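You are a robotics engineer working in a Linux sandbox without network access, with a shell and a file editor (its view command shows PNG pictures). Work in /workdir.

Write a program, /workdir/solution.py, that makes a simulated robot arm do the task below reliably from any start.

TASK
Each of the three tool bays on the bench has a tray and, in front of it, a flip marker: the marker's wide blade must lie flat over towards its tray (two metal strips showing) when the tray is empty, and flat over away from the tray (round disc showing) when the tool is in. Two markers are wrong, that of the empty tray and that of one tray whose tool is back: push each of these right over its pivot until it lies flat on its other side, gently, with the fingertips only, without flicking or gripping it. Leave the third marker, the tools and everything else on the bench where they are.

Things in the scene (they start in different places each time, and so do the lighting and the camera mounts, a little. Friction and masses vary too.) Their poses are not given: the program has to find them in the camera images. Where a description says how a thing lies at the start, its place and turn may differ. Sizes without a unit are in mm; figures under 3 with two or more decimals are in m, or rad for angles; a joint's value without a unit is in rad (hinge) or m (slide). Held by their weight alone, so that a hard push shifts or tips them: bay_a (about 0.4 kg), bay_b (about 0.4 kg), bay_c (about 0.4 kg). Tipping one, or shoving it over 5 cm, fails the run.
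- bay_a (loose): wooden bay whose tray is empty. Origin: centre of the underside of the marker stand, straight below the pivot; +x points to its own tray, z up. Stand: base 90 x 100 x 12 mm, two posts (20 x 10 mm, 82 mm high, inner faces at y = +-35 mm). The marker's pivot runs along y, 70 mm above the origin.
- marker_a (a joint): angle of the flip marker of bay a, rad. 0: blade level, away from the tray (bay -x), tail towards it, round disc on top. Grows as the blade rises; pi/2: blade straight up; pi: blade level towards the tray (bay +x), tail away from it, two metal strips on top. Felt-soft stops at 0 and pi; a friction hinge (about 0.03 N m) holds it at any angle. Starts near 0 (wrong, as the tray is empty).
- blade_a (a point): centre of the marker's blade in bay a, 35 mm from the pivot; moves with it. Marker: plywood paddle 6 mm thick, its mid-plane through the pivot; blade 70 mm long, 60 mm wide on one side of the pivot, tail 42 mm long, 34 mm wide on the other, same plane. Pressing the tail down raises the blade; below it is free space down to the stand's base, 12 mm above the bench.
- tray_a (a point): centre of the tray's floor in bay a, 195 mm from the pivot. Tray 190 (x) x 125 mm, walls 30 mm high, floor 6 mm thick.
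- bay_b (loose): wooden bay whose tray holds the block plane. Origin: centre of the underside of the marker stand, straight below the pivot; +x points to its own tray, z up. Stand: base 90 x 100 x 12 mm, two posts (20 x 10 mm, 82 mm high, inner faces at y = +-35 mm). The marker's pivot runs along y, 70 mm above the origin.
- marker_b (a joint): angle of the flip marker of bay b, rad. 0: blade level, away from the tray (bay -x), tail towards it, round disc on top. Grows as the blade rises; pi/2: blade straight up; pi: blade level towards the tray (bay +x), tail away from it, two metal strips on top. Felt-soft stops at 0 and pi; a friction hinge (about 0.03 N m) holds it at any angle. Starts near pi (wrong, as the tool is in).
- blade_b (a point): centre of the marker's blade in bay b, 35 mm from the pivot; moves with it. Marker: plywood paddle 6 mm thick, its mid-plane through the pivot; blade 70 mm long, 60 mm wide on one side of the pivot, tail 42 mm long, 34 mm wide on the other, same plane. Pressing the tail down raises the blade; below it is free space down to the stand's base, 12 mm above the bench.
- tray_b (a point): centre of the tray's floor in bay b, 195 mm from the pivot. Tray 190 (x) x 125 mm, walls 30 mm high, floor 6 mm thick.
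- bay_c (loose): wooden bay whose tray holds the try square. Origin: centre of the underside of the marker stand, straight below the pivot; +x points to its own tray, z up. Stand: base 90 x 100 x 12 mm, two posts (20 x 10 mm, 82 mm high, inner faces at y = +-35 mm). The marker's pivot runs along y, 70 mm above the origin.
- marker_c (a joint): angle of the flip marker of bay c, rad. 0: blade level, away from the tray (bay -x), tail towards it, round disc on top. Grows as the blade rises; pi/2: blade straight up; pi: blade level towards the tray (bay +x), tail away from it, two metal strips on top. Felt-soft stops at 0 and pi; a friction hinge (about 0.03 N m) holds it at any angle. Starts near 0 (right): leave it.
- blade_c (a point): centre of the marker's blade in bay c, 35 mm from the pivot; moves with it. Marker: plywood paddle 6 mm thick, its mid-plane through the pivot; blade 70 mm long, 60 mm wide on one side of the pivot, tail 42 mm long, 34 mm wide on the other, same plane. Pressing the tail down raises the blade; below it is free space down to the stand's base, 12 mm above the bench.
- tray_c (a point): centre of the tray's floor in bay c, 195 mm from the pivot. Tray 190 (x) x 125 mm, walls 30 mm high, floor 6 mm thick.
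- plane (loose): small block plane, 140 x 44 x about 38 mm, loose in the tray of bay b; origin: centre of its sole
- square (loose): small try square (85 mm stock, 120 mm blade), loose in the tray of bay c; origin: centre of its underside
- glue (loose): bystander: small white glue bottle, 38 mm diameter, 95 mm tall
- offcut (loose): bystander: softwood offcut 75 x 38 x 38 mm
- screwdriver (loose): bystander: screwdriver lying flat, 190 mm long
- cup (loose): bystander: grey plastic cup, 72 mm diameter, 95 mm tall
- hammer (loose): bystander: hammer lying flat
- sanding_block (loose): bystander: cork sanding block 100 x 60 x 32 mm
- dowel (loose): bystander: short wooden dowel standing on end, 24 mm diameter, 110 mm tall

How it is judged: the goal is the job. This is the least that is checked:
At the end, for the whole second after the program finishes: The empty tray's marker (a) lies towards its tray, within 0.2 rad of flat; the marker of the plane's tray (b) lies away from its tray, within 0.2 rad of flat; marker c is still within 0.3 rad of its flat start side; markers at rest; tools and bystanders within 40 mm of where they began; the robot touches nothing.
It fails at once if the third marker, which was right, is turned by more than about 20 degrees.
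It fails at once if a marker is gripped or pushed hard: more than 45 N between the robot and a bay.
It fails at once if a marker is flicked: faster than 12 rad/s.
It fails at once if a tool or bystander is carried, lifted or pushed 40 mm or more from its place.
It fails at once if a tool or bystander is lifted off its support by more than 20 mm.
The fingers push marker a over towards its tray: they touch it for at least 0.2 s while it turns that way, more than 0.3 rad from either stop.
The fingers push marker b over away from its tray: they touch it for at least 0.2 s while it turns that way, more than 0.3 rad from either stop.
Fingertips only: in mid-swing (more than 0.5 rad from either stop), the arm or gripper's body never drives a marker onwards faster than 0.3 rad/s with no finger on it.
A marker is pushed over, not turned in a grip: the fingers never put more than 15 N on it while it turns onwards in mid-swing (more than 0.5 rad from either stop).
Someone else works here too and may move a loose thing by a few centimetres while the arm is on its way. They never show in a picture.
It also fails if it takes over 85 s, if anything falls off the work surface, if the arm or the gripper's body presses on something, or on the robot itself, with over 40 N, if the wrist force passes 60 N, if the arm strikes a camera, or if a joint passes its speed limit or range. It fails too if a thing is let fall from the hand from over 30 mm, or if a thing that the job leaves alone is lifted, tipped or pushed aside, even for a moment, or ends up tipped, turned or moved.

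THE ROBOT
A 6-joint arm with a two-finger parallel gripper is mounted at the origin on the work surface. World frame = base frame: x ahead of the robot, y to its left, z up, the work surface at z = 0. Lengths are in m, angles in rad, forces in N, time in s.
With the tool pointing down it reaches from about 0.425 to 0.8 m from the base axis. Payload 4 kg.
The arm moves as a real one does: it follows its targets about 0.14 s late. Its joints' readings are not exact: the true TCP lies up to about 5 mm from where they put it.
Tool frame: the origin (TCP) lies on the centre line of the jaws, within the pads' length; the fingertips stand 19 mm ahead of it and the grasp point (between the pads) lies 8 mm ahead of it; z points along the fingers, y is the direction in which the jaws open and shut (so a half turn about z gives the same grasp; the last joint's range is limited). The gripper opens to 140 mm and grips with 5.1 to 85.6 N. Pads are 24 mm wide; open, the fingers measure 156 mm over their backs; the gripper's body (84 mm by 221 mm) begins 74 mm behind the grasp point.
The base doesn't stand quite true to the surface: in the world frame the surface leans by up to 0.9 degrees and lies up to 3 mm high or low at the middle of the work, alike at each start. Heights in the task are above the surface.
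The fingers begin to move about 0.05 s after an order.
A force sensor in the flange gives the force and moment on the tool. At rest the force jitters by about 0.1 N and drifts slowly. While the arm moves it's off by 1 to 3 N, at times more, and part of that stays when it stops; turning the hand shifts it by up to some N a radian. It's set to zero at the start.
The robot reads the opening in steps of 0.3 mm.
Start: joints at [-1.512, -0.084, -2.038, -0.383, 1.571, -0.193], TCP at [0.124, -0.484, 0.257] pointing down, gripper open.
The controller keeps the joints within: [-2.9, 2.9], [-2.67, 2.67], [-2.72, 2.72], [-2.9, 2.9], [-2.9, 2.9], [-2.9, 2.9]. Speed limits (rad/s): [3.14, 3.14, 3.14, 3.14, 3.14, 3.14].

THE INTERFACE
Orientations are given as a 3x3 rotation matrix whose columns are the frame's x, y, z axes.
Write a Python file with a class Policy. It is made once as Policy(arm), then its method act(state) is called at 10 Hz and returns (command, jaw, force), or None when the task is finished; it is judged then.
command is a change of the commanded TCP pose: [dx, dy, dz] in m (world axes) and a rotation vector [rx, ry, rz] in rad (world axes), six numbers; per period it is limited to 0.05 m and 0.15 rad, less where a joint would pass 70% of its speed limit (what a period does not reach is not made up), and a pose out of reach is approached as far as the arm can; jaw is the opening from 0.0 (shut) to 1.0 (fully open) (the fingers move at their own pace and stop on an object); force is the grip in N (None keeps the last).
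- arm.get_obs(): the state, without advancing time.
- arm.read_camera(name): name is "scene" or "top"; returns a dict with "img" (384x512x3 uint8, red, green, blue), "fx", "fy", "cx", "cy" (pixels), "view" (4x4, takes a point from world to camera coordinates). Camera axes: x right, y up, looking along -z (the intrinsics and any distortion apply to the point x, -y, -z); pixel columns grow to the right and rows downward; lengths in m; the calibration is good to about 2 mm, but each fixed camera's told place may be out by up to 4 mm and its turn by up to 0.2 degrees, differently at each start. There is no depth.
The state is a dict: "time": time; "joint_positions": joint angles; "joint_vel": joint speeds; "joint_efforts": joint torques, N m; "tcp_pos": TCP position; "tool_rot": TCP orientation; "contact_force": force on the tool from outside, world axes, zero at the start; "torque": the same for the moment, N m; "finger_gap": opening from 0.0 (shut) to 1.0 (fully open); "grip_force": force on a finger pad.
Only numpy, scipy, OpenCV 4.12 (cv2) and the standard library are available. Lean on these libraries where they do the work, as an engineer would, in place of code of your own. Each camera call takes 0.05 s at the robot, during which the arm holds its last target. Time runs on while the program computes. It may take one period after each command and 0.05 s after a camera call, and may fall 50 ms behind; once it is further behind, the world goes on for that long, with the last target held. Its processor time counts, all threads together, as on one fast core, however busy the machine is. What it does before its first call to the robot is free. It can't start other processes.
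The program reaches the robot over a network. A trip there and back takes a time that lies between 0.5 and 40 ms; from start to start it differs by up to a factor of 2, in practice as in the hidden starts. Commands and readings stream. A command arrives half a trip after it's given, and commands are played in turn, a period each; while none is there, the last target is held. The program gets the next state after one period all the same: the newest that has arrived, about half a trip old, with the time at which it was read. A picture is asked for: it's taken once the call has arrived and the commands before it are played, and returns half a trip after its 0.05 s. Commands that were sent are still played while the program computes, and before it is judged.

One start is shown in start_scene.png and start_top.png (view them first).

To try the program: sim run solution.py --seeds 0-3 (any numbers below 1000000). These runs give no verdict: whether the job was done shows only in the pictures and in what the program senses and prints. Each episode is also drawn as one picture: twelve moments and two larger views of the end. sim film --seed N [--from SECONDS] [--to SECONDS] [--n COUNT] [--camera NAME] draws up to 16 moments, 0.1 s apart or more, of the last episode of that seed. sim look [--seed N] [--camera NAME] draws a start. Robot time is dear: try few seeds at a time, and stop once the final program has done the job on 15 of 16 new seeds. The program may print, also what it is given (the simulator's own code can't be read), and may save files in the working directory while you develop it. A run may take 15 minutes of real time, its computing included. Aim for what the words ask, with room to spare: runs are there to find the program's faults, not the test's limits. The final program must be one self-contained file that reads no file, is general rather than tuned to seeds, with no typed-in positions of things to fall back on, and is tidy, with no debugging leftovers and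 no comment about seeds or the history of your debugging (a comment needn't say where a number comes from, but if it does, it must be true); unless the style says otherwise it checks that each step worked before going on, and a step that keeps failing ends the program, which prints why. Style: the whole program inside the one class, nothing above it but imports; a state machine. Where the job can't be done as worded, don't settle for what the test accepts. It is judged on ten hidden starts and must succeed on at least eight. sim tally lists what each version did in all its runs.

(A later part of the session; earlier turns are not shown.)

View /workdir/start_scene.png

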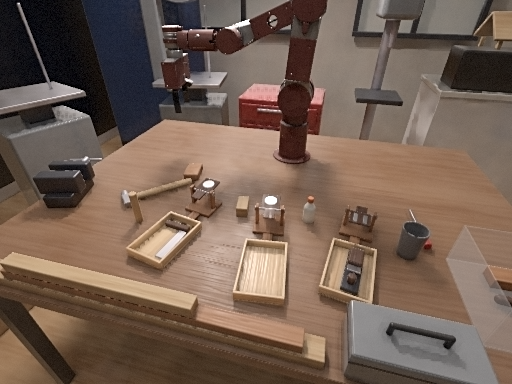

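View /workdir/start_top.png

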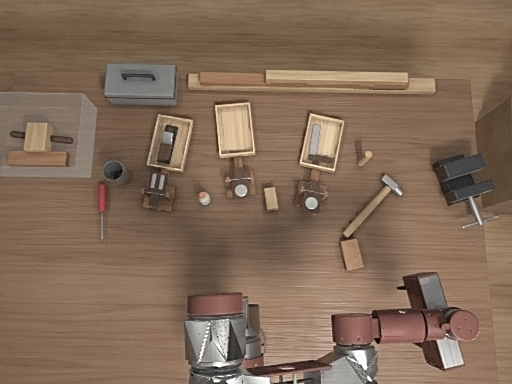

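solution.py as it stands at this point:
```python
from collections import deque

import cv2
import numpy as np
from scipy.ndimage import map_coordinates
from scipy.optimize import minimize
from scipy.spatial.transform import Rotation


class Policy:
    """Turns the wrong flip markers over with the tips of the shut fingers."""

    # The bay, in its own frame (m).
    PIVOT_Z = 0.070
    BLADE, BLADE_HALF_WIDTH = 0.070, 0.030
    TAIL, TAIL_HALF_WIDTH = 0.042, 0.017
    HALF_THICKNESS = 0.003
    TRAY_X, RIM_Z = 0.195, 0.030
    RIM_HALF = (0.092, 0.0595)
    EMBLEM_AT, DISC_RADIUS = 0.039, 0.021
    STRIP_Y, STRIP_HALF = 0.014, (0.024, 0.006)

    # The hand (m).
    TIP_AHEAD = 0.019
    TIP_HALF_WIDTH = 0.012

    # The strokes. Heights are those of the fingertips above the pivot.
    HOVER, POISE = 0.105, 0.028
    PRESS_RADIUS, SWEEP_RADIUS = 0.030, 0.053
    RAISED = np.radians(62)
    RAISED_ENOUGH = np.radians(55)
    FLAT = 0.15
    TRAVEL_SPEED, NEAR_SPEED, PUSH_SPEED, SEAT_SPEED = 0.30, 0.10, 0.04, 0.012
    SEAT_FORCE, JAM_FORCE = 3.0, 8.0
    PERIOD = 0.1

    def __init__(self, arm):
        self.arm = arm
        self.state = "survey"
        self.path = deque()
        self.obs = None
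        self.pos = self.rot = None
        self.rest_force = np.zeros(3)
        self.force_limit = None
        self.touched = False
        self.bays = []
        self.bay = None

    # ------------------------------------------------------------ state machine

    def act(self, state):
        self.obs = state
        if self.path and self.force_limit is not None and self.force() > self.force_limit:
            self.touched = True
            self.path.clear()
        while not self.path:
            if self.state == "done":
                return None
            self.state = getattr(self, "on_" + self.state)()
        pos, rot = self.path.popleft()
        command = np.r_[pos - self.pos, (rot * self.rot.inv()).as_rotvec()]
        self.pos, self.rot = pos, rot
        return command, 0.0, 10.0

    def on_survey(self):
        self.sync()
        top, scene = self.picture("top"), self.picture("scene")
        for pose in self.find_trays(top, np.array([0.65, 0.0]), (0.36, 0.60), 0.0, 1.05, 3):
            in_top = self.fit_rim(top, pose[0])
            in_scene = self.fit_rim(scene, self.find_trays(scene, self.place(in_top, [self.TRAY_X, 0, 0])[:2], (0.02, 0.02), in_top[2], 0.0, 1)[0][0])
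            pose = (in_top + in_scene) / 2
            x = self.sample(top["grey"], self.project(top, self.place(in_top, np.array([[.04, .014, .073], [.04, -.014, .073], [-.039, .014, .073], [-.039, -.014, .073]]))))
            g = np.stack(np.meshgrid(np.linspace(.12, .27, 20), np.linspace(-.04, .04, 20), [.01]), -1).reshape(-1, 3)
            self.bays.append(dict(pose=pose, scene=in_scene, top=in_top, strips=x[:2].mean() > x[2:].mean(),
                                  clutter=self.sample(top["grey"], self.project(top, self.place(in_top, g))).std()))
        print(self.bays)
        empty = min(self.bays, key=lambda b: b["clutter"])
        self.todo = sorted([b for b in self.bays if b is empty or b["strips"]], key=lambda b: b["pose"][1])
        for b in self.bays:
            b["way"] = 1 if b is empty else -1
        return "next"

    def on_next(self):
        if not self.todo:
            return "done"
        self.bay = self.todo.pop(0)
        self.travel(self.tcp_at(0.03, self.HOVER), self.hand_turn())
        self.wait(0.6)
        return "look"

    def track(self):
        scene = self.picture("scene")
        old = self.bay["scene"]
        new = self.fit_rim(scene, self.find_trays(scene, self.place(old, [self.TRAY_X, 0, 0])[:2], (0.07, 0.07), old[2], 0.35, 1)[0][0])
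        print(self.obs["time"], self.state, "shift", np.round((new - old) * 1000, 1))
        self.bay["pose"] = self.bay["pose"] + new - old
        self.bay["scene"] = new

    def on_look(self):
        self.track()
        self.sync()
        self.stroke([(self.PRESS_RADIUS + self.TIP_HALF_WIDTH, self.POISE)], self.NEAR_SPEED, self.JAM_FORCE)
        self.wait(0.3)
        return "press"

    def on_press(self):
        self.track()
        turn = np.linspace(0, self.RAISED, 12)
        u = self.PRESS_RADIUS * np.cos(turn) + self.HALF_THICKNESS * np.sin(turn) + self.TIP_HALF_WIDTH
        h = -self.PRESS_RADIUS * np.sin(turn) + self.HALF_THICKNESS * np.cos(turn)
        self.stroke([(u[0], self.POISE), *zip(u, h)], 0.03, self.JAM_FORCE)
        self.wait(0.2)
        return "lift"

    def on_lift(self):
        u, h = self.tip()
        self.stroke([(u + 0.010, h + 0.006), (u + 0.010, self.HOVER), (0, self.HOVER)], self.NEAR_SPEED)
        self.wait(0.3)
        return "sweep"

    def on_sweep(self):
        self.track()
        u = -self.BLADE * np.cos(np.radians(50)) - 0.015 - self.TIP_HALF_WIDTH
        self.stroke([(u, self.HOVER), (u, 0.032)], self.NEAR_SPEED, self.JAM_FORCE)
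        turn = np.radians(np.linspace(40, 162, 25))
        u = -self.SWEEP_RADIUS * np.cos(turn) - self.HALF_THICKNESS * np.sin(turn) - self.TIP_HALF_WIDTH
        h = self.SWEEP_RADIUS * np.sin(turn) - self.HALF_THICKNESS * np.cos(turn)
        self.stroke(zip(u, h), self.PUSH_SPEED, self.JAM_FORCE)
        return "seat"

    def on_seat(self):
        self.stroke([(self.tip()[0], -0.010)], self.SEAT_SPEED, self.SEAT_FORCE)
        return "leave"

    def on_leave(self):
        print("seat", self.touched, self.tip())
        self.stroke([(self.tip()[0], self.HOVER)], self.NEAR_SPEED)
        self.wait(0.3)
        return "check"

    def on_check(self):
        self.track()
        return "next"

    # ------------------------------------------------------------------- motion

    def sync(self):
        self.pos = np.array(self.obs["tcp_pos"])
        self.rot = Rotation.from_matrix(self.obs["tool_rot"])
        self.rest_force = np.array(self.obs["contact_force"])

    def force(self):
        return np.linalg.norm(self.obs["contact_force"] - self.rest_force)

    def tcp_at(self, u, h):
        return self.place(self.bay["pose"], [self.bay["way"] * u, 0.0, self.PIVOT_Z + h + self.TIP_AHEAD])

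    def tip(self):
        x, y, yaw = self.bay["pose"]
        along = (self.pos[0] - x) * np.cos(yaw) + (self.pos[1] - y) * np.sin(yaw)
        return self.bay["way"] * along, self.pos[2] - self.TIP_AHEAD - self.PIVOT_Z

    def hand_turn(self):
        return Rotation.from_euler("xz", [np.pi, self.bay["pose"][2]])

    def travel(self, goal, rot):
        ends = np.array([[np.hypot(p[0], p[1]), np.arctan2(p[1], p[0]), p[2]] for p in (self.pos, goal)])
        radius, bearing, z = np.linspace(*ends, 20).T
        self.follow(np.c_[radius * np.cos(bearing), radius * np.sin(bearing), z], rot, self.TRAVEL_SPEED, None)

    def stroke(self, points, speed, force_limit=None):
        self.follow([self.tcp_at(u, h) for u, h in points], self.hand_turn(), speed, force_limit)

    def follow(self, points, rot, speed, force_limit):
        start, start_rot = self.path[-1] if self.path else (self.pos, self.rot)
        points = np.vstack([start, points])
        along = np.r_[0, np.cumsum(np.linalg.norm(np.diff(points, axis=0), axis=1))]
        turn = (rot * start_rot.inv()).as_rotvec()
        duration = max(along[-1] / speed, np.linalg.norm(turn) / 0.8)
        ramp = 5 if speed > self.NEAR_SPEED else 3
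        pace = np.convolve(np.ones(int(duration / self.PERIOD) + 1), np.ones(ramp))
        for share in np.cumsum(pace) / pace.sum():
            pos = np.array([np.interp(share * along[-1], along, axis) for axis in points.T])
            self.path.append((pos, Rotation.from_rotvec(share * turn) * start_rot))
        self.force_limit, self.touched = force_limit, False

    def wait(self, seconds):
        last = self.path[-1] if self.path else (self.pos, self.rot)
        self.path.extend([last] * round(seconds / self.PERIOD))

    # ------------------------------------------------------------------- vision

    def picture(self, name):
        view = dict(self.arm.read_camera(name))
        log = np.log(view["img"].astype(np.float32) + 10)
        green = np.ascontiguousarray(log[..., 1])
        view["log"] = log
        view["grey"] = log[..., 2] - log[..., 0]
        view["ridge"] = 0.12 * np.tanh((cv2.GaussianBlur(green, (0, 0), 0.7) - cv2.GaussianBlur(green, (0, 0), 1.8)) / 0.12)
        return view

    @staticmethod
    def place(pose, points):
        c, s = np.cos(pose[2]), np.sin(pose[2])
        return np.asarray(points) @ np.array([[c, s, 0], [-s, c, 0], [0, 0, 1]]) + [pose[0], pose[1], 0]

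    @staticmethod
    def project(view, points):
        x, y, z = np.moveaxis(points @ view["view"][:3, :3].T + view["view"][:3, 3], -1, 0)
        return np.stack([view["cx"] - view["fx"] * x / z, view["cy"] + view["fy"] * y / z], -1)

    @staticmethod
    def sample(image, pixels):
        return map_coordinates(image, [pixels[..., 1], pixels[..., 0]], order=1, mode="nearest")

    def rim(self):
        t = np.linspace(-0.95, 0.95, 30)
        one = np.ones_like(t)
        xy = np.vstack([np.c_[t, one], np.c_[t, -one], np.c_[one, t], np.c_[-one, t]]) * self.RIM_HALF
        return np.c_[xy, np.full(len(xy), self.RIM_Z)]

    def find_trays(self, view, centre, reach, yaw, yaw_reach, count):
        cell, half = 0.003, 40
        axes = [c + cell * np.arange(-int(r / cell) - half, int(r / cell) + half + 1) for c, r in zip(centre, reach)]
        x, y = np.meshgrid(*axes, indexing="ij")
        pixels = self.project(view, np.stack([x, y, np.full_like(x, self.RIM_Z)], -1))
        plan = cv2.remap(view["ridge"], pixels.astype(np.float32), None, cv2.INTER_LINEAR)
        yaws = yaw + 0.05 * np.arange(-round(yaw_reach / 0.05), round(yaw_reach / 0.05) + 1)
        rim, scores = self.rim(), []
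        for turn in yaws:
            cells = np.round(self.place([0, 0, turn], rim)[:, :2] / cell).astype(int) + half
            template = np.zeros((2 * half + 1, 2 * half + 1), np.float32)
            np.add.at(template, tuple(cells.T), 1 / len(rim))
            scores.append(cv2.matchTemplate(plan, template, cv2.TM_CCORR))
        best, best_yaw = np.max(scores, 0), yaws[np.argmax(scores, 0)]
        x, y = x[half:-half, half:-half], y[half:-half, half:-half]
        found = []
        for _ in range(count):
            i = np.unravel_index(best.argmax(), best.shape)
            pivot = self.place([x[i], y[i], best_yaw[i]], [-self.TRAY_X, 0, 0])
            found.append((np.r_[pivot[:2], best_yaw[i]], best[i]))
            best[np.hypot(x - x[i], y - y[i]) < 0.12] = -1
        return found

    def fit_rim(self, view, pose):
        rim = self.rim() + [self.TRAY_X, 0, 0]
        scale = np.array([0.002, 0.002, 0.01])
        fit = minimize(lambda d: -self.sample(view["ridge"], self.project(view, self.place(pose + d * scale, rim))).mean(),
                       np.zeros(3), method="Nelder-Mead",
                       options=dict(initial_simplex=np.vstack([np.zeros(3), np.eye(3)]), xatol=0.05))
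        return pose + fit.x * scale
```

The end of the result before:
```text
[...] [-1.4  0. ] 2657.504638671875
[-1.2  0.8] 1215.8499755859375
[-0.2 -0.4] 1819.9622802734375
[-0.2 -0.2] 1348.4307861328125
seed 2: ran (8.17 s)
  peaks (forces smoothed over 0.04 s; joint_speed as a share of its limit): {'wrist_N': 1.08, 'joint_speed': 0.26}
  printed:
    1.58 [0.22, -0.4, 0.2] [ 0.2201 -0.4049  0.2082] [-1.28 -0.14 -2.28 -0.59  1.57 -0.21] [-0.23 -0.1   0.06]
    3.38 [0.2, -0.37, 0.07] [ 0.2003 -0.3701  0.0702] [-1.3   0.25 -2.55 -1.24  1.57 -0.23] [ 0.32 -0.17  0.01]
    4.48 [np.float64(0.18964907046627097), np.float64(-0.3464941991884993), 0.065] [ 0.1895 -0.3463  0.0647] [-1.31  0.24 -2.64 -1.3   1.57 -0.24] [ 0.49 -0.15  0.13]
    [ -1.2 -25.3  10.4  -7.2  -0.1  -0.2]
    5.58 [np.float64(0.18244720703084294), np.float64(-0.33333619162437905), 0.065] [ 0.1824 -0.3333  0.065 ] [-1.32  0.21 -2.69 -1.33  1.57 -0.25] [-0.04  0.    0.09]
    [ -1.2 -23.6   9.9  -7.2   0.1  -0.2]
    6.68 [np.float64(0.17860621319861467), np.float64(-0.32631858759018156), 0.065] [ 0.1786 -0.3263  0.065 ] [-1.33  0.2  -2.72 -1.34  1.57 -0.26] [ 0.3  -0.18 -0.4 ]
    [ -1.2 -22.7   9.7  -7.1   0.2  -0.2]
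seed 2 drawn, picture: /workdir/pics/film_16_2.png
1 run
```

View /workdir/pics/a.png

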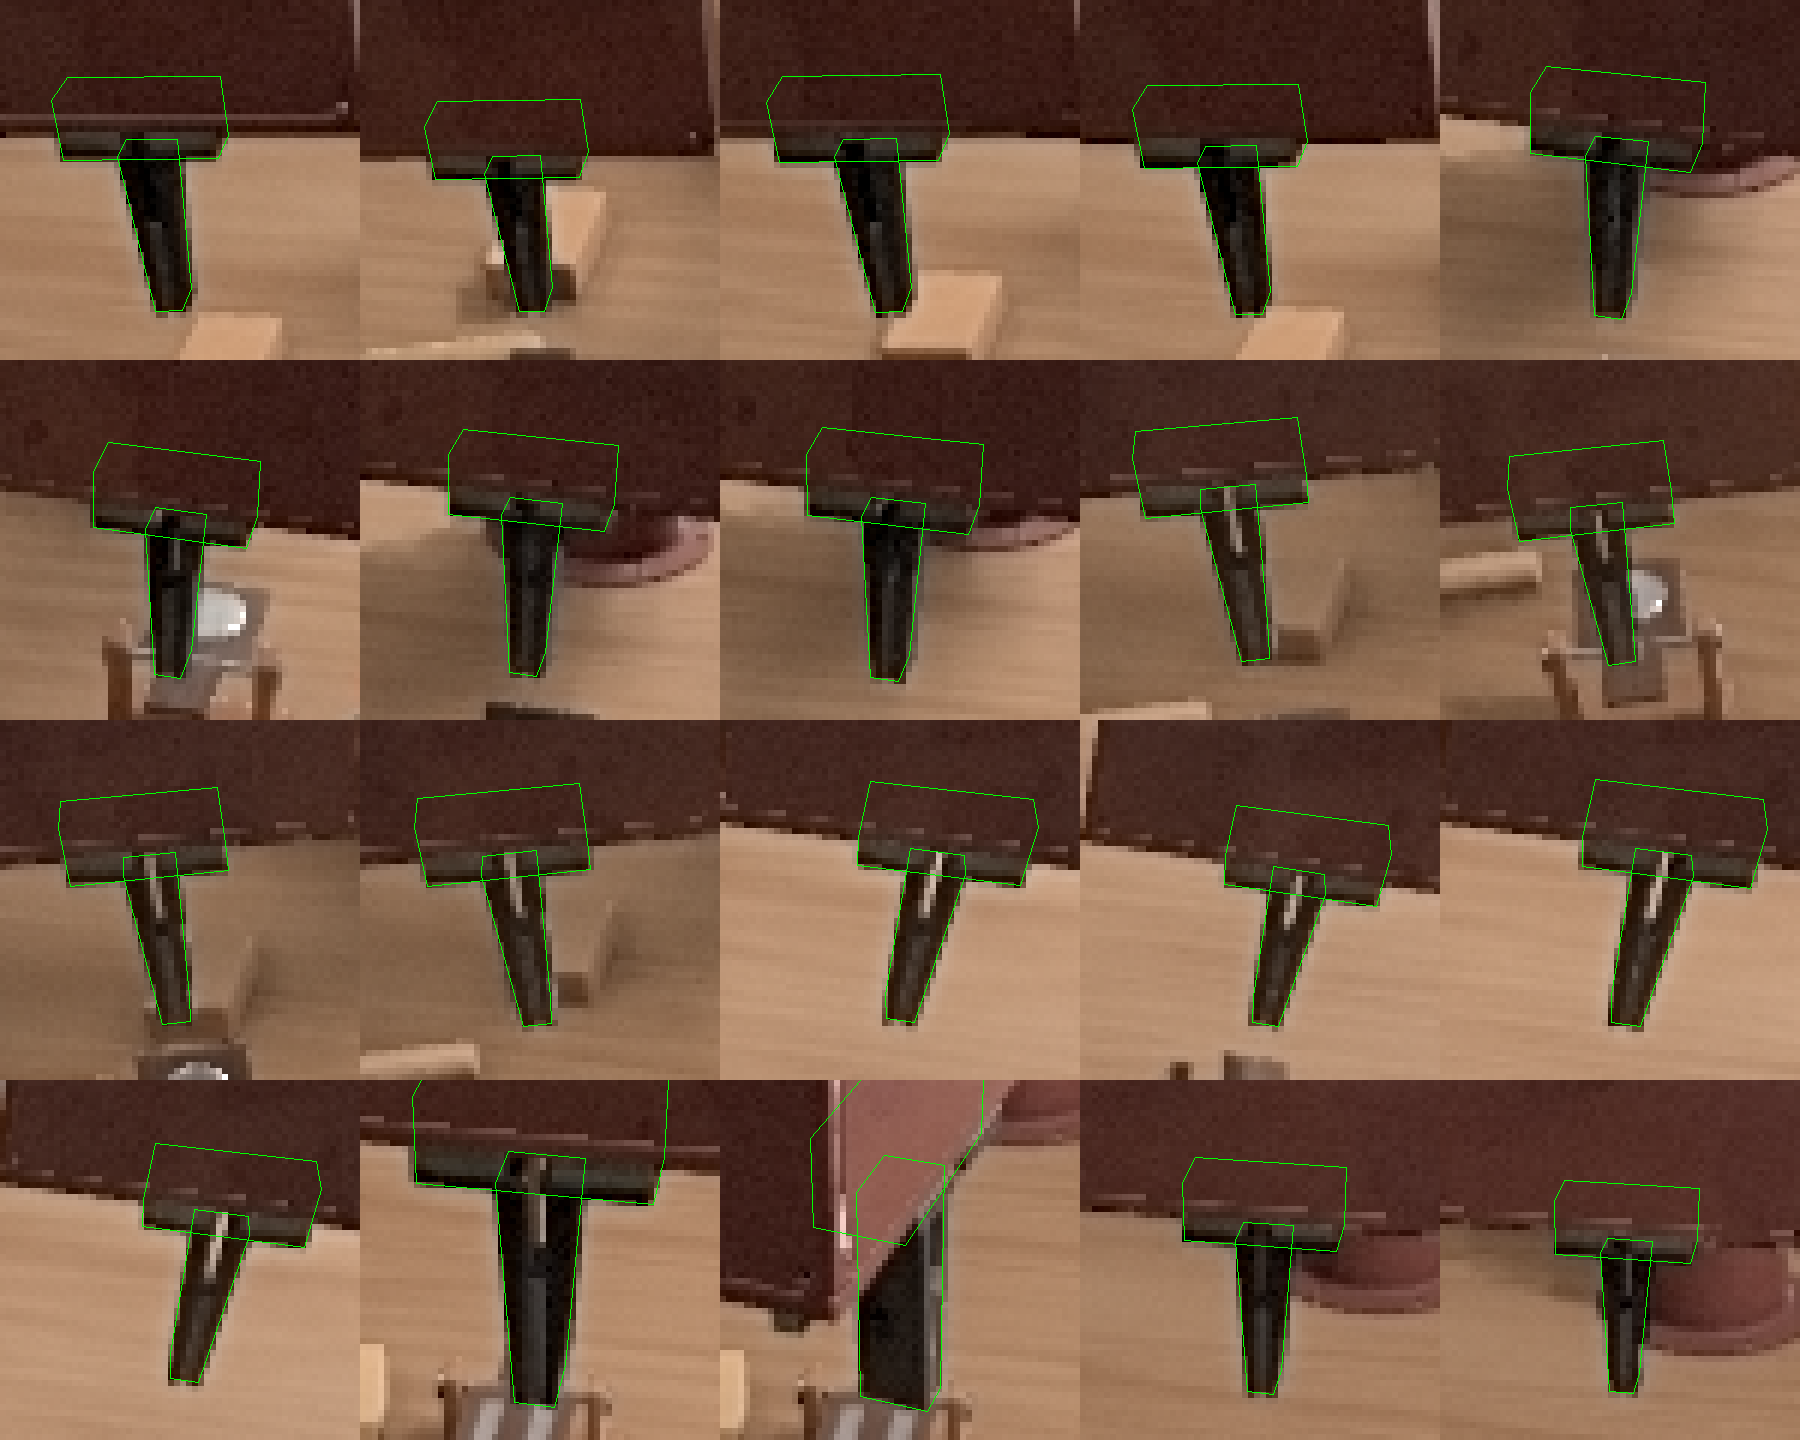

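```bash
cd /workdir; cat > solution.py <<'E'
from collections import Counter, deque
from types import SimpleNamespace

import cv2
import numpy as np
from scipy.ndimage import map_coordinates
from scipy.optimize import minimize
from scipy.spatial.transform import Rotation


class Policy:
    """Pushes the wrong flip markers over with the tips of the shut fingers.

    The top camera finds the bays and the wrong markers. At each of these the scene camera,
    lined up with the arm by the fingers' outline, follows the bay, and a light touch on the
    blade gives its height. The fingers then press the tail until the blade stands steeply,
    go round behind the blade, and sweep it over onto its other stop.

    A bay's pose is (x, y, z, yaw). Strokes are (u, h) points of the fingertips' centre: u is
    level from the pivot towards the side where the blade must end, h is above the pivot.
    Lengths are in m, forces in N, times in s.
    """

    # The bay, in its own frame.
    PIVOT_Z = 0.070
    BLADE, BLADE_HALF_WIDTH = 0.070, 0.030
    TAIL, TAIL_HALF_WIDTH = 0.042, 0.017
    HALF_THICKNESS = 0.003
    TRAY_X, RIM_Z, RIM_HALF = 0.195, 0.030, (0.092, 0.0595)
    EMBLEM_AT, DISC_RADIUS = 0.040, 0.021
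    STRIP_Y, STRIP_HALF = 0.014, (0.024, 0.006)

    # The hand. Each part of the shut fingers is a hull of (half x, half y, height above the tips).
    TIP_AHEAD, TIP_HALF_WIDTH = 0.019, 0.012
    FINGER_LENGTH = 0.083
    FINGER_PARTS = (((0.012, 0.0068, 0.0), (0.010, 0.0125, FINGER_LENGTH)),
                    ((0.015, 0.037, FINGER_LENGTH), (0.015, 0.037, FINGER_LENGTH + 0.03)))
    INNER_REACH, LEAN_ARM = 0.39, 0.26

    # The strokes.
    HOVER, POISE, BEHIND = 0.105, 0.025, 0.034
    FEEL_RADIUS, PRESS_RADIUS, SWEEP_RADIUS = 0.038, 0.031, 0.053
    RAISED, RAISED_ENOUGH, FLAT = np.radians([58, 38, 12])
    TRAVEL_SPEED, NEAR_SPEED, PUSH_SPEED, TOUCH_SPEED = 0.30, 0.10, 0.035, 0.008
    TOUCH_FORCE, JAM_FORCE = 3.5, 8.0
    HEIGHT_DOUBT, SEAT_DOUBT = 0.011, 0.005

    # Least scores at which a thing counts as seen.
    RIM_SEEN, FINGERS_SEEN = 0.05, 700

    PERIOD, TRIES, LAST_START = 0.1, 3, 74.0

    def __init__(self, arm):
        self.arm = arm
        self.state = "survey"
        self.obs = None
        self.path = deque()
        self.tip = self.yaw = self.home = None
        self.rest_force = np.zeros(3)
        self.force_limit = None
        self.contact = None
        self.view_shifts = []
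        self.todo = []
        self.bay = None
        self.surveys = 0
        self.tries = Counter()

    # ---------------------------------------------------------------- state machine

    def act(self, state):
        """Plays the planned path; when it ends or meets its force limit, runs the next state."""
        self.obs = state
        if self.path and self.force_limit is not None:
            if np.linalg.norm(state["contact_force"] - self.rest_force) > self.force_limit:
                self.contact = self.measured_hand(state)[0]
                self.path.clear()
        while not self.path:
            if self.state == "done":
                return None
            self.state = getattr(self, "on_" + self.state)()
        old_pos, old_rot = self.tcp_pose(self.tip, self.yaw)
        self.tip, self.yaw = self.path.popleft()
        pos, rot = self.tcp_pose(self.tip, self.yaw)
        return np.r_[pos - old_pos, (rot * old_rot.inv()).as_rotvec()], 0.0, 10.0

    def on_survey(self):
        """With the arm aside, lists the wrong markers: the plan at first, the proof at the end."""
        if self.home is None:
            self.home = self.tip, self.yaw = self.measured_hand(self.obs)
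        bays = self.read_bays(self.picture("top"))
        if bays is None:
            self.wait(0.5)
            return self.retry("the top camera does not show three bays, one of them empty", "survey")
        self.todo = sorted((bay for bay in bays if bay.wrong), key=lambda bay: bay.pose[1])
        self.surveys += 1
        if not self.todo:
            print("Done: every marker agrees with its tray.")
            return "done"
        if self.surveys > 2:
            return self.give_up("a marker still shows the wrong side")
        return "approach"

    def on_approach(self):
        """Travels to above the next wrong marker, or aside when none is left."""
        if not self.todo:
            self.bay = None
            self.travel(*self.home)
            self.wait(0.3)
            return "survey"
        self.bay = self.todo.pop(0)
        self.tries.clear()
        self.view_shifts.clear()
        self.travel(self.point(0.0, self.HOVER), self.bay.pose[3])
        self.wait(0.8)
        return "arrive"

    def on_arrive(self):
        """The arm has settled on its target, so its reading tells where that target is."""
        self.tip, self.yaw = self.measured_hand(self.obs)
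        return "inspect"

    def on_inspect(self):
        """From above the marker, sees how far it has turned and picks the stroke it needs."""
        view = self.track()
        if view is None:
            return self.lost()
        angle = self.marker_angle(view, self.bay.pose)
        turned = angle if self.bay.way > 0 else np.pi - angle
        name = "Empty tray's marker" if self.bay.way > 0 else "Full tray's marker"
        print(f"{self.obs['time']:.1f} s: {name} is {np.degrees(turned):.0f} degrees over.")
        if turned > np.pi - self.FLAT and (self.bay.seated or not self.tries["sweep"]):
            return "approach"
        if self.obs["time"] > self.LAST_START:
            return self.give_up("no time is left for another stroke")
        stroke = "press" if turned < self.RAISED_ENOUGH else "sweep"
        self.tries[stroke] += 1
        if self.tries[stroke] > self.TRIES:
            return self.give_up(f"the marker does not follow the {stroke}")
        if stroke == "sweep":
            return "sweep"
        feel = not self.bay.felt and turned < 2 * self.FLAT
        u = -self.FEEL_RADIUS if feel else self.PRESS_RADIUS + self.TIP_HALF_WIDTH
        self.stroke([(u, self.HOVER - 0.02), (u, self.POISE)], self.NEAR_SPEED, self.JAM_FORCE)
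        self.wait(0.3)
        return "feel" if feel else "press"

    def on_feel(self):
        """Touches the blade where it lies on its stop."""
        if self.contact is not None:
            return self.blocked()
        if self.track() is None:
            return self.lost()
        u, top = -self.FEEL_RADIUS, self.HALF_THICKNESS
        self.stroke([(u, self.POISE), (u, top + self.HEIGHT_DOUBT)], self.PUSH_SPEED, self.TOUCH_FORCE)
        self.stroke([(u, top - self.HEIGHT_DOUBT)], self.TOUCH_SPEED, self.TOUCH_FORCE)
        return "cross"

    def on_cross(self):
        """Takes the bay's height from the touch and crosses over to the tail."""
        error = self.height_error()
        if abs(error) > self.HEIGHT_DOUBT:
            self.rise()
            return self.retry("the blade is not felt where it is seen", "inspect")
        self.bay.pose[2] += error
        self.bay.felt = True
        tail = self.PRESS_RADIUS + self.TIP_HALF_WIDTH
        self.stroke([(-self.FEEL_RADIUS, self.POISE)], self.NEAR_SPEED)
        self.stroke([(tail, self.POISE)], self.NEAR_SPEED)
        self.wait(0.4)
        return "press"

    def on_press(self):
        """Presses the tail down, with the fingertips' near edge following the tail's arc."""
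        if self.contact is not None:
            return self.blocked()
        if self.track() is None:
            return self.lost()
        turn = np.linspace(0.0, self.RAISED, 12)
        u = self.PRESS_RADIUS * np.cos(turn) + self.HALF_THICKNESS * np.sin(turn) + self.TIP_HALF_WIDTH
        h = self.HALF_THICKNESS * np.cos(turn) - self.PRESS_RADIUS * np.sin(turn)
        self.stroke([(u[0], self.POISE), *zip(u, h)], self.PUSH_SPEED, self.JAM_FORCE)
        self.wait(0.2)
        return "release"

    def on_release(self):
        """Backs off the tail before rising, so as not to drag it up again."""
        u, h = self.in_bay(self.tip)
        self.stroke([(u + 0.010, h + 0.006)], self.PUSH_SPEED)
        self.rise()
        return "inspect"

    def on_sweep(self):
        """Goes down behind the raised blade and pushes it over along an arc, nearly to its stop."""
        behind = -self.BLADE * np.cos(self.RAISED_ENOUGH) - self.TIP_HALF_WIDTH - 0.008
        self.stroke([(behind, self.HOVER), (behind, self.BEHIND)], self.NEAR_SPEED, self.JAM_FORCE)
        turn = np.radians(np.linspace(43, 168, 26))
        u = -self.SWEEP_RADIUS * np.cos(turn) - self.HALF_THICKNESS * np.sin(turn) - self.TIP_HALF_WIDTH
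        h = self.SWEEP_RADIUS * np.sin(turn) - self.HALF_THICKNESS * np.cos(turn)
        self.stroke(zip(u, h), self.PUSH_SPEED, self.JAM_FORCE)
        self.bay.seated = False
        return "seat"

    def on_seat(self):
        """Lowers the blade slowly until its stop is felt."""
        if self.contact is not None:
            return self.blocked()
        u, _ = self.in_bay(self.tip)
        self.stroke([(u, self.HALF_THICKNESS - self.HEIGHT_DOUBT)], self.TOUCH_SPEED, self.TOUCH_FORCE)
        return "leave"

    def on_leave(self):
        """The marker is seated if the stop was felt at the height of a flat blade."""
        doubt = self.SEAT_DOUBT if self.bay.felt else self.HEIGHT_DOUBT
        self.bay.seated = abs(self.height_error()) < doubt
        self.rise()
        return "inspect"

    def blocked(self):
        self.rise()
        return self.retry("the fingers meet something in their way", "inspect")

    def lost(self):
        self.rise()
        return self.retry("the scene camera does not show the bay", "inspect")

    def retry(self, trouble, state):
        self.tries[trouble] += 1
        if self.tries[trouble] >= self.TRIES:
            return self.give_up(trouble)
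        print(f"Trying again: {trouble}.")
        return state

    @staticmethod
    def give_up(trouble):
        print(f"Giving up: {trouble}.")
        return "done"

    # ----------------------------------------------------------------------- motion

    def measured_hand(self, obs):
        rot = obs["tool_rot"]
        return obs["tcp_pos"] + self.TIP_AHEAD * rot[:, 2], np.arctan2(rot[1, 0], rot[0, 0])

    def tcp_pose(self, tip, yaw):
        """Fingers down; close to the base the wrist leans outwards to spare the elbow's range."""
        radius = np.hypot(tip[0], tip[1])
        lean = max(self.INNER_REACH - radius, 0.0) / self.LEAN_ARM
        rot = Rotation.from_rotvec(lean * np.array([-tip[1], tip[0], 0.0]) / radius)
        rot = rot * Rotation.from_euler("xz", [np.pi, yaw])
        return tip - rot.apply([0.0, 0.0, self.TIP_AHEAD]), rot

    def point(self, u, h):
        return self.place(self.bay.pose, [self.bay.way * u, 0.0, self.PIVOT_Z + h])

    def in_bay(self, point):
        x, _, z = self.unplace(self.bay.pose, point)
        return self.bay.way * x, z - self.PIVOT_Z

    def height_error(self):
        """How far above the face of a flat blade the last touch was; infinite if there was none."""
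        return np.inf if self.contact is None else self.in_bay(self.contact)[1] - self.HALF_THICKNESS

    def path_end(self):
        return self.path[-1] if self.path else (self.tip, self.yaw)

    def travel(self, tip, yaw):
        """Swings round the base."""
        ends = [(np.hypot(x, y), np.arctan2(y, x), z) for x, y, z in (self.tip, tip)]
        radius, bearing, z = np.linspace(*ends, 20).T
        self.follow(np.c_[radius * np.cos(bearing), radius * np.sin(bearing), z], yaw, self.TRAVEL_SPEED, None)

    def stroke(self, points, speed, force_limit=None):
        self.follow([self.point(u, h) for u, h in points], self.bay.pose[3], speed, force_limit)

    def rise(self):
        """Goes straight up, clear of an upright blade, and then to above the pivot."""
        tip, yaw = self.path_end()
        hover = self.point(0.0, self.HOVER)
        self.follow([np.r_[tip[:2], hover[2] - 0.015], hover], yaw, self.NEAR_SPEED, None)
        self.wait(0.4)

    def follow(self, points, yaw, speed, force_limit):
        """Adds a move through the points, eased at both ends. The force limit holds for the whole path."""
        start, start_yaw = self.path_end()
        points = np.vstack([start, points])
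        along = np.r_[0.0, np.cumsum(np.linalg.norm(np.diff(points, axis=0), axis=1))]
        duration = max(along[-1] / speed, abs(yaw - start_yaw) / 0.8)
        ramp = 6 if speed > self.NEAR_SPEED else 3
        pace = np.convolve(np.ones(int(duration / self.PERIOD) + 1), np.ones(ramp))
        for share in np.cumsum(pace) / pace.sum():
            tip = np.array([np.interp(share * along[-1], along, axis) for axis in points.T])
            self.path.append((tip, start_yaw + share * (yaw - start_yaw)))
        self.force_limit, self.contact = force_limit, None

    def wait(self, seconds):
        self.path.extend([self.path_end()] * round(seconds / self.PERIOD))

    # --------------------------------------------------------------------- geometry

    @staticmethod
    def place(pose, points):
        """From a bay's frame to the world."""
        c, s = np.cos(pose[3]), np.sin(pose[3])
        return np.asarray(points) @ np.array([[c, s, 0], [-s, c, 0], [0, 0, 1]]) + pose[:3]

    def unplace(self, pose, points):
        """From the world to a bay's frame."""
        return self.place([0, 0, 0, -pose[3]], points - pose[:3])

    @staticmethod
    def project(view, points):
        x, y, z = np.moveaxis(points @ view["view"][:3, :3].T + view["view"][:3, 3], -1, 0)
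        return np.stack([view["cx"] - view["fx"] * x / z, view["cy"] + view["fy"] * y / z], -1)

    @staticmethod
    def sample(image, pixels):
        return map_coordinates(image, [pixels[..., 1], pixels[..., 0]], order=1, mode="nearest")

    def rim_points(self):
        """The middle line of the top of a tray's walls, about the tray's centre."""
        t = np.linspace(-0.95, 0.95, 30)
        one = np.ones_like(t)
        xy = np.vstack([np.c_[t, one], np.c_[t, -one], np.c_[one, t], np.c_[-one, t]]) * self.RIM_HALF
        return np.c_[xy, np.full(len(xy), self.RIM_Z)]

    def marker_outlines(self, angle, eye):
        """The corners of the paddle's outline and of each metal piece that faces the eye, in the bay's frame."""
        axes = np.array([[-np.cos(angle), 0, np.sin(angle)], [0, 1, 0]])
        face = np.array([np.sin(angle), 0, np.cos(angle)])
        pivot = np.array([0, 0, self.PIVOT_Z])
        side = np.sign(face @ (eye - pivot))
        half = np.array([(self.BLADE, self.BLADE_HALF_WIDTH), (0, self.BLADE_HALF_WIDTH),
                         (0, self.TAIL_HALF_WIDTH), (-self.TAIL, self.TAIL_HALF_WIDTH)])
        paddle = np.vstack([half, half[::-1] * (1, -1)]) @ axes + pivot
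        if side > 0:
            turn = np.linspace(0, 2 * np.pi, 20, endpoint=False)
            pieces = [self.DISC_RADIUS * np.c_[np.cos(turn), np.sin(turn)]]
        else:
            strip = np.array([(1, 1), (-1, 1), (-1, -1), (1, -1)]) * self.STRIP_HALF
            pieces = [strip + (0, y) for y in (-self.STRIP_Y, self.STRIP_Y)]
        lift = side * self.HALF_THICKNESS * face
        metal = [(piece + (self.EMBLEM_AT, 0)) @ axes + pivot + 1.3 * lift for piece in pieces]
        return [paddle - lift, paddle, paddle + lift], metal

    # ----------------------------------------------------------------------- vision

    def picture(self, name):
        """A camera's picture with its log colours, its greyness and its thin bright lines."""
        view = dict(self.arm.read_camera(name))
        view["log"] = log = np.log(view["img"].astype(np.float32) + 10)
        view["grey"] = log[..., 2] - log[..., 0]
        lines = cv2.GaussianBlur(log[..., 1], (0, 0), 0.7) - cv2.GaussianBlur(log[..., 1], (0, 0), 1.8)
        view["ridge"] = 0.12 * np.tanh(lines / 0.12)
        return view

    def read_bays(self, top):
        """The three bays, each with the way its marker belongs and whether it is wrong; None if in doubt."""
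        poses = self.find_trays(top, [0.65, 0.0, 0.0, 0.0], (0.36, 0.60), 1.05, 3)
        if len(poses) < 3:
            return None
        floor = np.stack(np.meshgrid(self.TRAY_X + np.linspace(-0.075, 0.075, 30),
                                     np.linspace(-0.04, 0.04, 16), [0.01]), -1).reshape(-1, 3)
        clutter = [self.sample(top["grey"], self.project(top, self.place(pose, floor))).std() for pose in poses]
        least, second, _ = sorted(clutter)
        if second < 1.3 * least:
            return None
        metal = np.array([[(side * self.EMBLEM_AT + x, y, self.PIVOT_Z + self.HALF_THICKNESS)
                           for x in (-0.006, 0.0, 0.006) for y in (-self.STRIP_Y, self.STRIP_Y)]
                          for side in (1, -1)])
        bays = []
        for pose, level in zip(poses, clutter):
            towards, away = self.sample(top["log"][..., 2], self.project(top, self.place(pose, metal))).mean(1)
            empty = level == least
            bays.append(SimpleNamespace(pose=pose, way=1 if empty else -1, wrong=(towards > away) != empty,
                                        felt=False, seated=False))
        return bays

    def track(self):
        """With the arm at rest, finds the bay anew in the scene camera. Returns the view, or None."""
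        view = self.picture("scene")
        obs = self.arm.get_obs()
        self.rest_force = np.array(obs["contact_force"])
        shift, score = self.find_fingers(view, obs)
        if score > self.FINGERS_SEEN:
            self.view_shifts.append(shift)
        if self.view_shifts:
            view["cx"], view["cy"] = np.median(self.view_shifts, axis=0) + (view["cx"], view["cy"])
        tray = np.r_[self.place(self.bay.pose, [self.TRAY_X, 0, 0]), self.bay.pose[3]]
        poses = self.find_trays(view, tray, (0.075, 0.075), 0.35, 1)
        if not poses:
            return None
        self.bay.pose = poses[0]
        return view

    def find_trays(self, view, centre, reach, yaw_reach, count):
        """The poses of up to `count` bays whose trays lie near the pose `centre`, from their bright rims."""
        cell, half, yaw_step = 0.003, 40, 0.05
        x, y = np.meshgrid(*(c + cell * np.arange(-int(r / cell) - half, int(r / cell) + half + 1)
                             for c, r in zip(centre, reach)), indexing="ij")
        pixels = self.project(view, np.stack([x, y, np.full_like(x, centre[2] + self.RIM_Z)], -1))
        plan = cv2.remap(view["ridge"], pixels.astype(np.float32), None, cv2.INTER_LINEAR)
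        steps = round(yaw_reach / yaw_step)
        yaws = centre[3] + yaw_step * np.arange(-steps, steps + 1)
        rim, scores = self.rim_points(), []
        for yaw in yaws:
            cells = np.round(self.place([0, 0, 0, yaw], rim)[:, :2] / cell).astype(int) + half
            template = np.zeros((2 * half + 1, 2 * half + 1), np.float32)
            np.add.at(template, tuple(cells.T), 1 / len(rim))
            scores.append(cv2.matchTemplate(plan, template, cv2.TM_CCORR))
        best, best_yaw = np.max(scores, 0), yaws[np.argmax(scores, 0)]
        x, y = x[half:-half, half:-half], y[half:-half, half:-half]
        poses = []
        while len(poses) < count and best.max() > self.RIM_SEEN:
            i = np.unravel_index(best.argmax(), best.shape)
            tray = self.fit_rim(view, np.array([x[i], y[i], centre[2], best_yaw[i]]))
            poses.append(np.r_[self.place(tray, [-self.TRAY_X, 0, 0]), tray[3]])
            best[np.hypot(x - x[i], y - y[i]) < 0.12] = 0
        return poses

    def fit_rim(self, view, tray):
        """Refines a tray's place and turn to a fraction of a pixel."""
        rim = self.rim_points()
        steps = np.array([[0.002, 0, 0, 0], [0, 0.002, 0, 0], [0, 0, 0, 0.02]])

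        def cost(change):
            return -self.sample(view["ridge"], self.project(view, self.place(tray + change @ steps, rim))).mean()

        fit = minimize(cost, np.zeros(3), method="Nelder-Mead",
                       options={"initial_simplex": np.vstack([np.zeros(3), np.eye(3)]), "xatol": 0.05})
        return tray + fit.x @ steps

    @staticmethod
    def outline_filter(polygons, corner, size, zoom):
        """A filter, enlarged by `zoom`, that answers to the polygons being darker than their surround."""
        mask = np.zeros(size[::-1] * zoom, np.float32)
        for pixels in polygons:
            corners = np.round(((pixels - corner + 0.5) * zoom - 0.5) * 16).astype(np.int32)
            cv2.fillPoly(mask, [corners], 1.0, shift=4)
        return cv2.GaussianBlur(mask, (0, 0), zoom) - cv2.GaussianBlur(mask, (0, 0), zoom / 2)

    @staticmethod
    def enlarge(image, corner, size, zoom):
        patch = cv2.getRectSubPix(np.ascontiguousarray(image, np.float32), tuple(map(int, size)),
                                  tuple(map(float, corner + (size - 1) / 2)))
        return cv2.resize(patch, None, fx=zoom, fy=zoom, interpolation=cv2.INTER_LINEAR)

    def find_fingers(self, view, obs):
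        """How many pixels the black fingers lie from where the arm's reading puts them, and the score."""
        zoom, reach = 5, 6
        tip, rot = self.measured_hand(obs)[0], obs["tool_rot"]
        polygons = []
        for part in self.FINGER_PARTS:
            corners = np.array([(i * x, j * y, -z) for x, y, z in part for i in (-1, 1) for j in (-1, 1)])
            polygons.append(cv2.convexHull(self.project(view, corners @ rot.T + tip).astype(np.float32))[:, 0])
        pixels = np.vstack(polygons)
        corner = np.floor(pixels.min(0)).astype(int) - 4
        size = np.ceil(pixels.max(0)).astype(int) + 4 - corner
        kernel = self.outline_filter(polygons, corner, size, zoom)
        root_row = self.project(view, tip - self.FINGER_LENGTH * rot[:, 2])[1]
        kernel[:int((root_row - corner[1]) * zoom)] = 0
        kernel -= kernel.sum() * np.abs(kernel) / np.abs(kernel).sum()
        red = self.enlarge(np.clip(view["img"][..., 0], 50, 120), corner - reach, size + 2 * reach, zoom)
        _, score, _, at = cv2.minMaxLoc(cv2.matchTemplate(red, kernel / np.linalg.norm(kernel), cv2.TM_CCORR))
        return np.array(at) / zoom - reach, score

    def marker_scores(self, view, pose, angles):
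        """How well each angle explains the picture: a dark paddle with brighter metal on it."""
        zoom, reach = 3, 1
        eye = self.unplace(pose, np.linalg.inv(view["view"])[:3, 3])
        drawings = [[[self.project(view, self.place(pose, outline)) for outline in group]
                     for group in self.marker_outlines(angle, eye)] for angle in angles]
        pixels = np.vstack([outline for paddle, _ in drawings for outline in paddle])
        corner = np.floor(pixels.min(0)).astype(int) - 4
        size = np.ceil(pixels.max(0)).astype(int) + 4 - corner
        red, blue = (self.enlarge(view["log"][..., c], corner - reach, size + 2 * reach, zoom) for c in (0, 2))
        scores = []
        for paddle, metal in drawings:
            dark, bright = (self.outline_filter(group, corner, size, zoom) for group in (paddle, metal))
            match = cv2.matchTemplate(red, dark, cv2.TM_CCORR) - cv2.matchTemplate(blue, bright, cv2.TM_CCORR)
            scores.append(match.max() / np.hypot(np.linalg.norm(dark), np.linalg.norm(bright)))
        return np.array(scores)

    def marker_angle(self, view, pose):
        angles = np.radians(np.arange(0, 181, 3))
        return angles[self.marker_scores(view, pose, angles).argmax()]
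E
cat > t1.py <<'E'
import pickle,glob,cv2,time,sys,numpy as np
from types import SimpleNamespace as NS
from solution import Policy
np.set_printoptions(precision=1,suppress=True,linewidth=200)
class Arm:
    def read_camera(s,n): return s.c
    def get_obs(s): return s.o
p=Policy(Arm());A=np.radians(np.arange(0,181,3))
def pic(c): p.arm.c=c; return p.picture('x')
def ang(v,pose):
    s=p.marker_scores(v,pose,A);a=A[s.argmax()];return '%4.0f (%.1f/%.1f)'%(np.degrees(a),s.max(),s[abs(A-a)>.6].max())
if __name__=='__main__':
  rng=np.random.default_rng(0)
  for f in sorted(glob.glob('data/g_*')):
    d=pickle.load(open(f,'rb'));top,sc=pic(d['top']),pic(d['scene'])
    for b in p.read_bays(top):
        floor = np.stack(np.meshgrid(.195 + np.linspace(-0.075, 0.075, 30),np.linspace(-0.04, 0.04, 16), [0.01]), -1).reshape(-1, 3)
        R=[]
        for k in range(5):
            tray=np.r_[p.place(b.pose,[.195,0,0]),b.pose[3]]+rng.uniform(-1,1,4)*[.05,.05,0,.25]
            R.append(p.find_trays(sc,tray,(.075,.075),.35,1)[0])
        t=time.time()
        print(b.way,int(b.wrong),'%.3f'%p.sample(top['grey'],p.project(top,p.place(b.pose,floor))).std(),(R[0]-b.pose)*1000,np.ptp(R,axis=0)*1000,ang(sc,R[0]),ang(top,b.pose),round(time.time()-t,2))
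  for f in sorted(glob.glob('data/r_*'))[:2]:
    for q in pickle.load(open(f,'rb'))[1]:
        if q['bay'] is None: continue
        x=q['bay']['pose'];p.bay=NS(pose=np.r_[x[:2],0.001,x[2]]);p.arm.c=q['cam'];p.arm.o=q['obs'];p.view_shifts=[]
        v=p.track();print(q['state'],q['bay']['way'],p.view_shifts,(p.bay.pose[:2]-x[:2])*1000,ang(v,p.bay.pose))
E
python3 t1.py
```

```text
-1 1 0.100 [ 7.4 -9.4  0.   2.1] [0.1 0.2 0.  1.3]  177 (8.8/3.3)  174 (13.7/8.5) 0.26
-1 0 0.120 [ 8.3 -9.2  0.   1.2] [0.1 0.1 0.  0.5]    9 (6.2/3.7)    9 (9.9/2.0) 0.24
1 1 0.041 [ 7.6 -9.4  0.   4.6] [0.1 0.1 0.  0.4]    3 (8.7/3.8)    9 (9.6/3.0) 0.25
-1 1 0.152 [-9.7 -0.8  0.  -0.6] [0.1 0.1 0.  0.5]  174 (11.1/1.8)  171 (14.9/5.4) 0.24
-1 0 0.118 [-10.1  -1.3   0.   -4.3] [0.  0.3 0.  1.4]    3 (9.0/4.3)    3 (11.5/2.6) 0.25
1 1 0.023 [-10.2  -3.7   0.   -0.9] [0.1 0.2 0.  1.3]    6 (9.6/6.2)    9 (13.7/3.4) 0.25
-1 1 0.112 [-2.1  3.3  0.   2.4] [0.1 0.1 0.  0.7]  177 (5.8/1.6)  162 (13.5/7.9) 0.25
1 1 0.031 [-0.7  4.6  0.  -2.7] [0.1 0.1 0.  0.7]    9 (6.6/2.8)   12 (8.7/3.5) 0.26
-1 0 0.115 [-0.1  2.2  0.   0.6] [0.1 0.2 0.  1.1]    3 (5.9/3.7)    6 (8.6/4.1) 0.23
-1 0 0.121 [-0.3 -2.9  0.   3.5] [0.  0.1 0.  0.8]    6 (9.6/5.8)    6 (10.2/2.3) 0.24
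1 1 0.026 [-0.5 -5.7  0.   7. ] [0.1 0.3 0.  1. ]    3 (7.4/3.0)    3 (11.5/2.9) 0.24
-1 1 0.131 [-0.9 -0.8  0.  -0.6] [0.1 0.1 0.  1. ]  177 (13.9/2.7)  168 (13.4/6.9) 0.27
-1 1 0.117 [-6.2 -8.1  0.   1.7] [0.1 0.1 0.  0.3]  174 (10.7/2.9)  168 (14.9/8.4) 0.24
1 1 0.018 [-5.9 -6.6  0.  12.9] [0.1 0.1 0.  0.4]    3 (8.0/1.9)    0 (10.6/3.0) 0.25
-1 0 0.103 [-5.5 -1.   0.  -1.8] [0.  0.2 0.  0.7]    0 (7.9/3.6)    3 (10.5/2.6) 0.24
-1 1 0.113 [ 2.9  0.9  0.  -4.5] [0.1 0.3 0.  1.7]  177 (9.3/2.4)  168 (11.3/5.4) 0.25
1 1 0.015 [ 2.9 -1.   0.   5. ] [0.1 0.2 0.  1.1]    3 (8.7/5.3)    3 (8.8/2.5) 0.25
-1 0 0.096 [ 3.2 -0.9  0.   5. ] [0.1 0.3 0.  1.1]    6 (7.8/5.4)    9 (9.1/2.4) 0.23
-1 1 0.142 [2.3 2.5 0.  4.2] [0.  0.2 0.  0.6]  174 (8.0/1.3)  165 (13.7/7.0) 0.24
1 1 0.023 [ 6.3  2.8  0.  -4.2] [0.1 0.1 0.  1. ]    0 (5.0/2.6)    3 (10.8/2.3) 0.23
-1 0 0.129 [4.6 3.  0.  4.5] [0.1 0.3 0.  1.4]    3 (7.2/2.2)    6 (13.1/3.9) 0.26
1 1 0.018 [-9.3  1.5  0.  -2.9] [0.2 0.2 0.  0.8]    3 (4.6/1.5)    6 (10.2/2.7) 0.29
-1 1 0.124 [-6.5  3.8  0.  -3.8] [0.  0.1 0.  0.7]  180 (7.6/1.7)  165 (13.4/9.0) 0.22
-1 0 0.128 [-4.3  4.1  0.  -5.4] [0.  0.4 0.  2.1]    3 (6.5/3.5)    6 (11.3/4.1) 0.25
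-1 0 0.143 [-8.5  1.1  0.   1.8] [0.1 0.2 0.  0.7]    6 (8.1/2.2)   12 (11.5/2.6) 0.26
-1 1 0.136 [-7.7  0.1  0.   2.9] [0.1 0.1 0.  0.6]  177 (9.5/2.0)  180 (13.0/12.2) 0.27
1 1 0.019 [-6.5 -1.6  0.   8.3] [0.1 0.3 0.  1.1]    0 (8.5/5.8)    6 (11.2/3.1) 0.25
-1 0 0.123 [0.3 1.4 0.  0.8] [0.1 0.1 0.  0.7]    6 (6.3/2.0)    6 (11.6/3.6) 0.26
1 1 0.018 [0.8 2.5 0.  3.2] [0.1 0.1 0.  0.5]    6 (7.4/3.2)   21 (10.0/3.2) 0.26
-1 1 0.106 [0.3 2.4 0.  1.1] [0.  0.1 0.  0.7]  180 (10.3/2.6)  156 (13.5/6.5) 0.24
-1 1 0.103 [ 2.8 -1.6  0.  -3. ] [0.1 0.1 0.  0.5]  180 (10.3/1.9)  153 (14.6/6.4) 0.23
1 1 0.017 [  1.9  -0.2   0.  -10.4] [0.1 0.2 0.  0.8]   12 (6.3/3.1)    9 (10.3/3.8) 0.23
-1 0 0.118 [ 4.1 -3.6  0.   6.6] [0.  0.2 0.  0.9]    6 (10.6/4.4)    9 (13.3/3.8) 0.24
1 1 0.023 [ 4.3 -2.3  0.   5.4] [0.  0.1 0.  0.4]    3 (6.7/4.9)    3 (7.5/2.8) 0.24
-1 1 0.138 [ 2.7 -1.9  0.   2.6] [0.1 0.4 0.  1.2]  177 (8.9/2.8)  165 (11.3/4.3) 0.24
-1 0 0.098 [ 4.1 -1.9  0.   2.4] [0.1 0.4 0.  1.4]  165 (4.1/3.8)    9 (7.1/3.1) 0.24
look -1 [array([-1.8, -0.8])] [6.2 3.7]  177 (10.4/4.0)
press -1 [array([-2. , -0.8])] [6.1 4.1]  177 (10.9/4.1)
sweep -1 [array([-2.2, -1. ])] [6.7 5.1]  126 (16.4/5.4)
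check -1 [array([-1.8, -0.8])] [7.  2.4]    0 (8.7/3.9)
look 1 [array([-2.8, -0.4])] [5.1 4.9]    3 (8.4/3.4)
press 1 [array([-2.4, -0.4])] [5.2 3.5]   42 (10.9/9.1)
sweep 1 [array([-2.8, -0.6])] [5.3 4.6]   60 (22.2/14.8)
check 1 [array([-2.8, -0.6])] [6.4 4.5]  180 (10.9/2.6)
look 1 [array([-1.4, -2.8])] [3.9 7.1]    6 (9.7/6.4)
press 1 [array([-1.2, -2.4])] [2.5 6. ]    6 (7.2/4.7)
sweep 1 [array([-1.2, -2.8])] [2.2 5. ]   45 (13.6/11.5)
check 1 [array([-1.4, -2.8])] [4.2 6.3]  180 (9.5/1.9)
look -1 [array([-0.6, -2.6])] [4.4 0.9]  174 (11.3/1.8)
press -1 [array([-0.4, -2.4])] [3.8 0.3]  174 (14.6/2.4)
sweep -1 [array([-0.6, -2.8])] [5.1 0.9]  117 (15.3/5.0)
check -1 [array([-0.6, -2.6])] [5.3 1.5]    0 (10.0/4.5)
```

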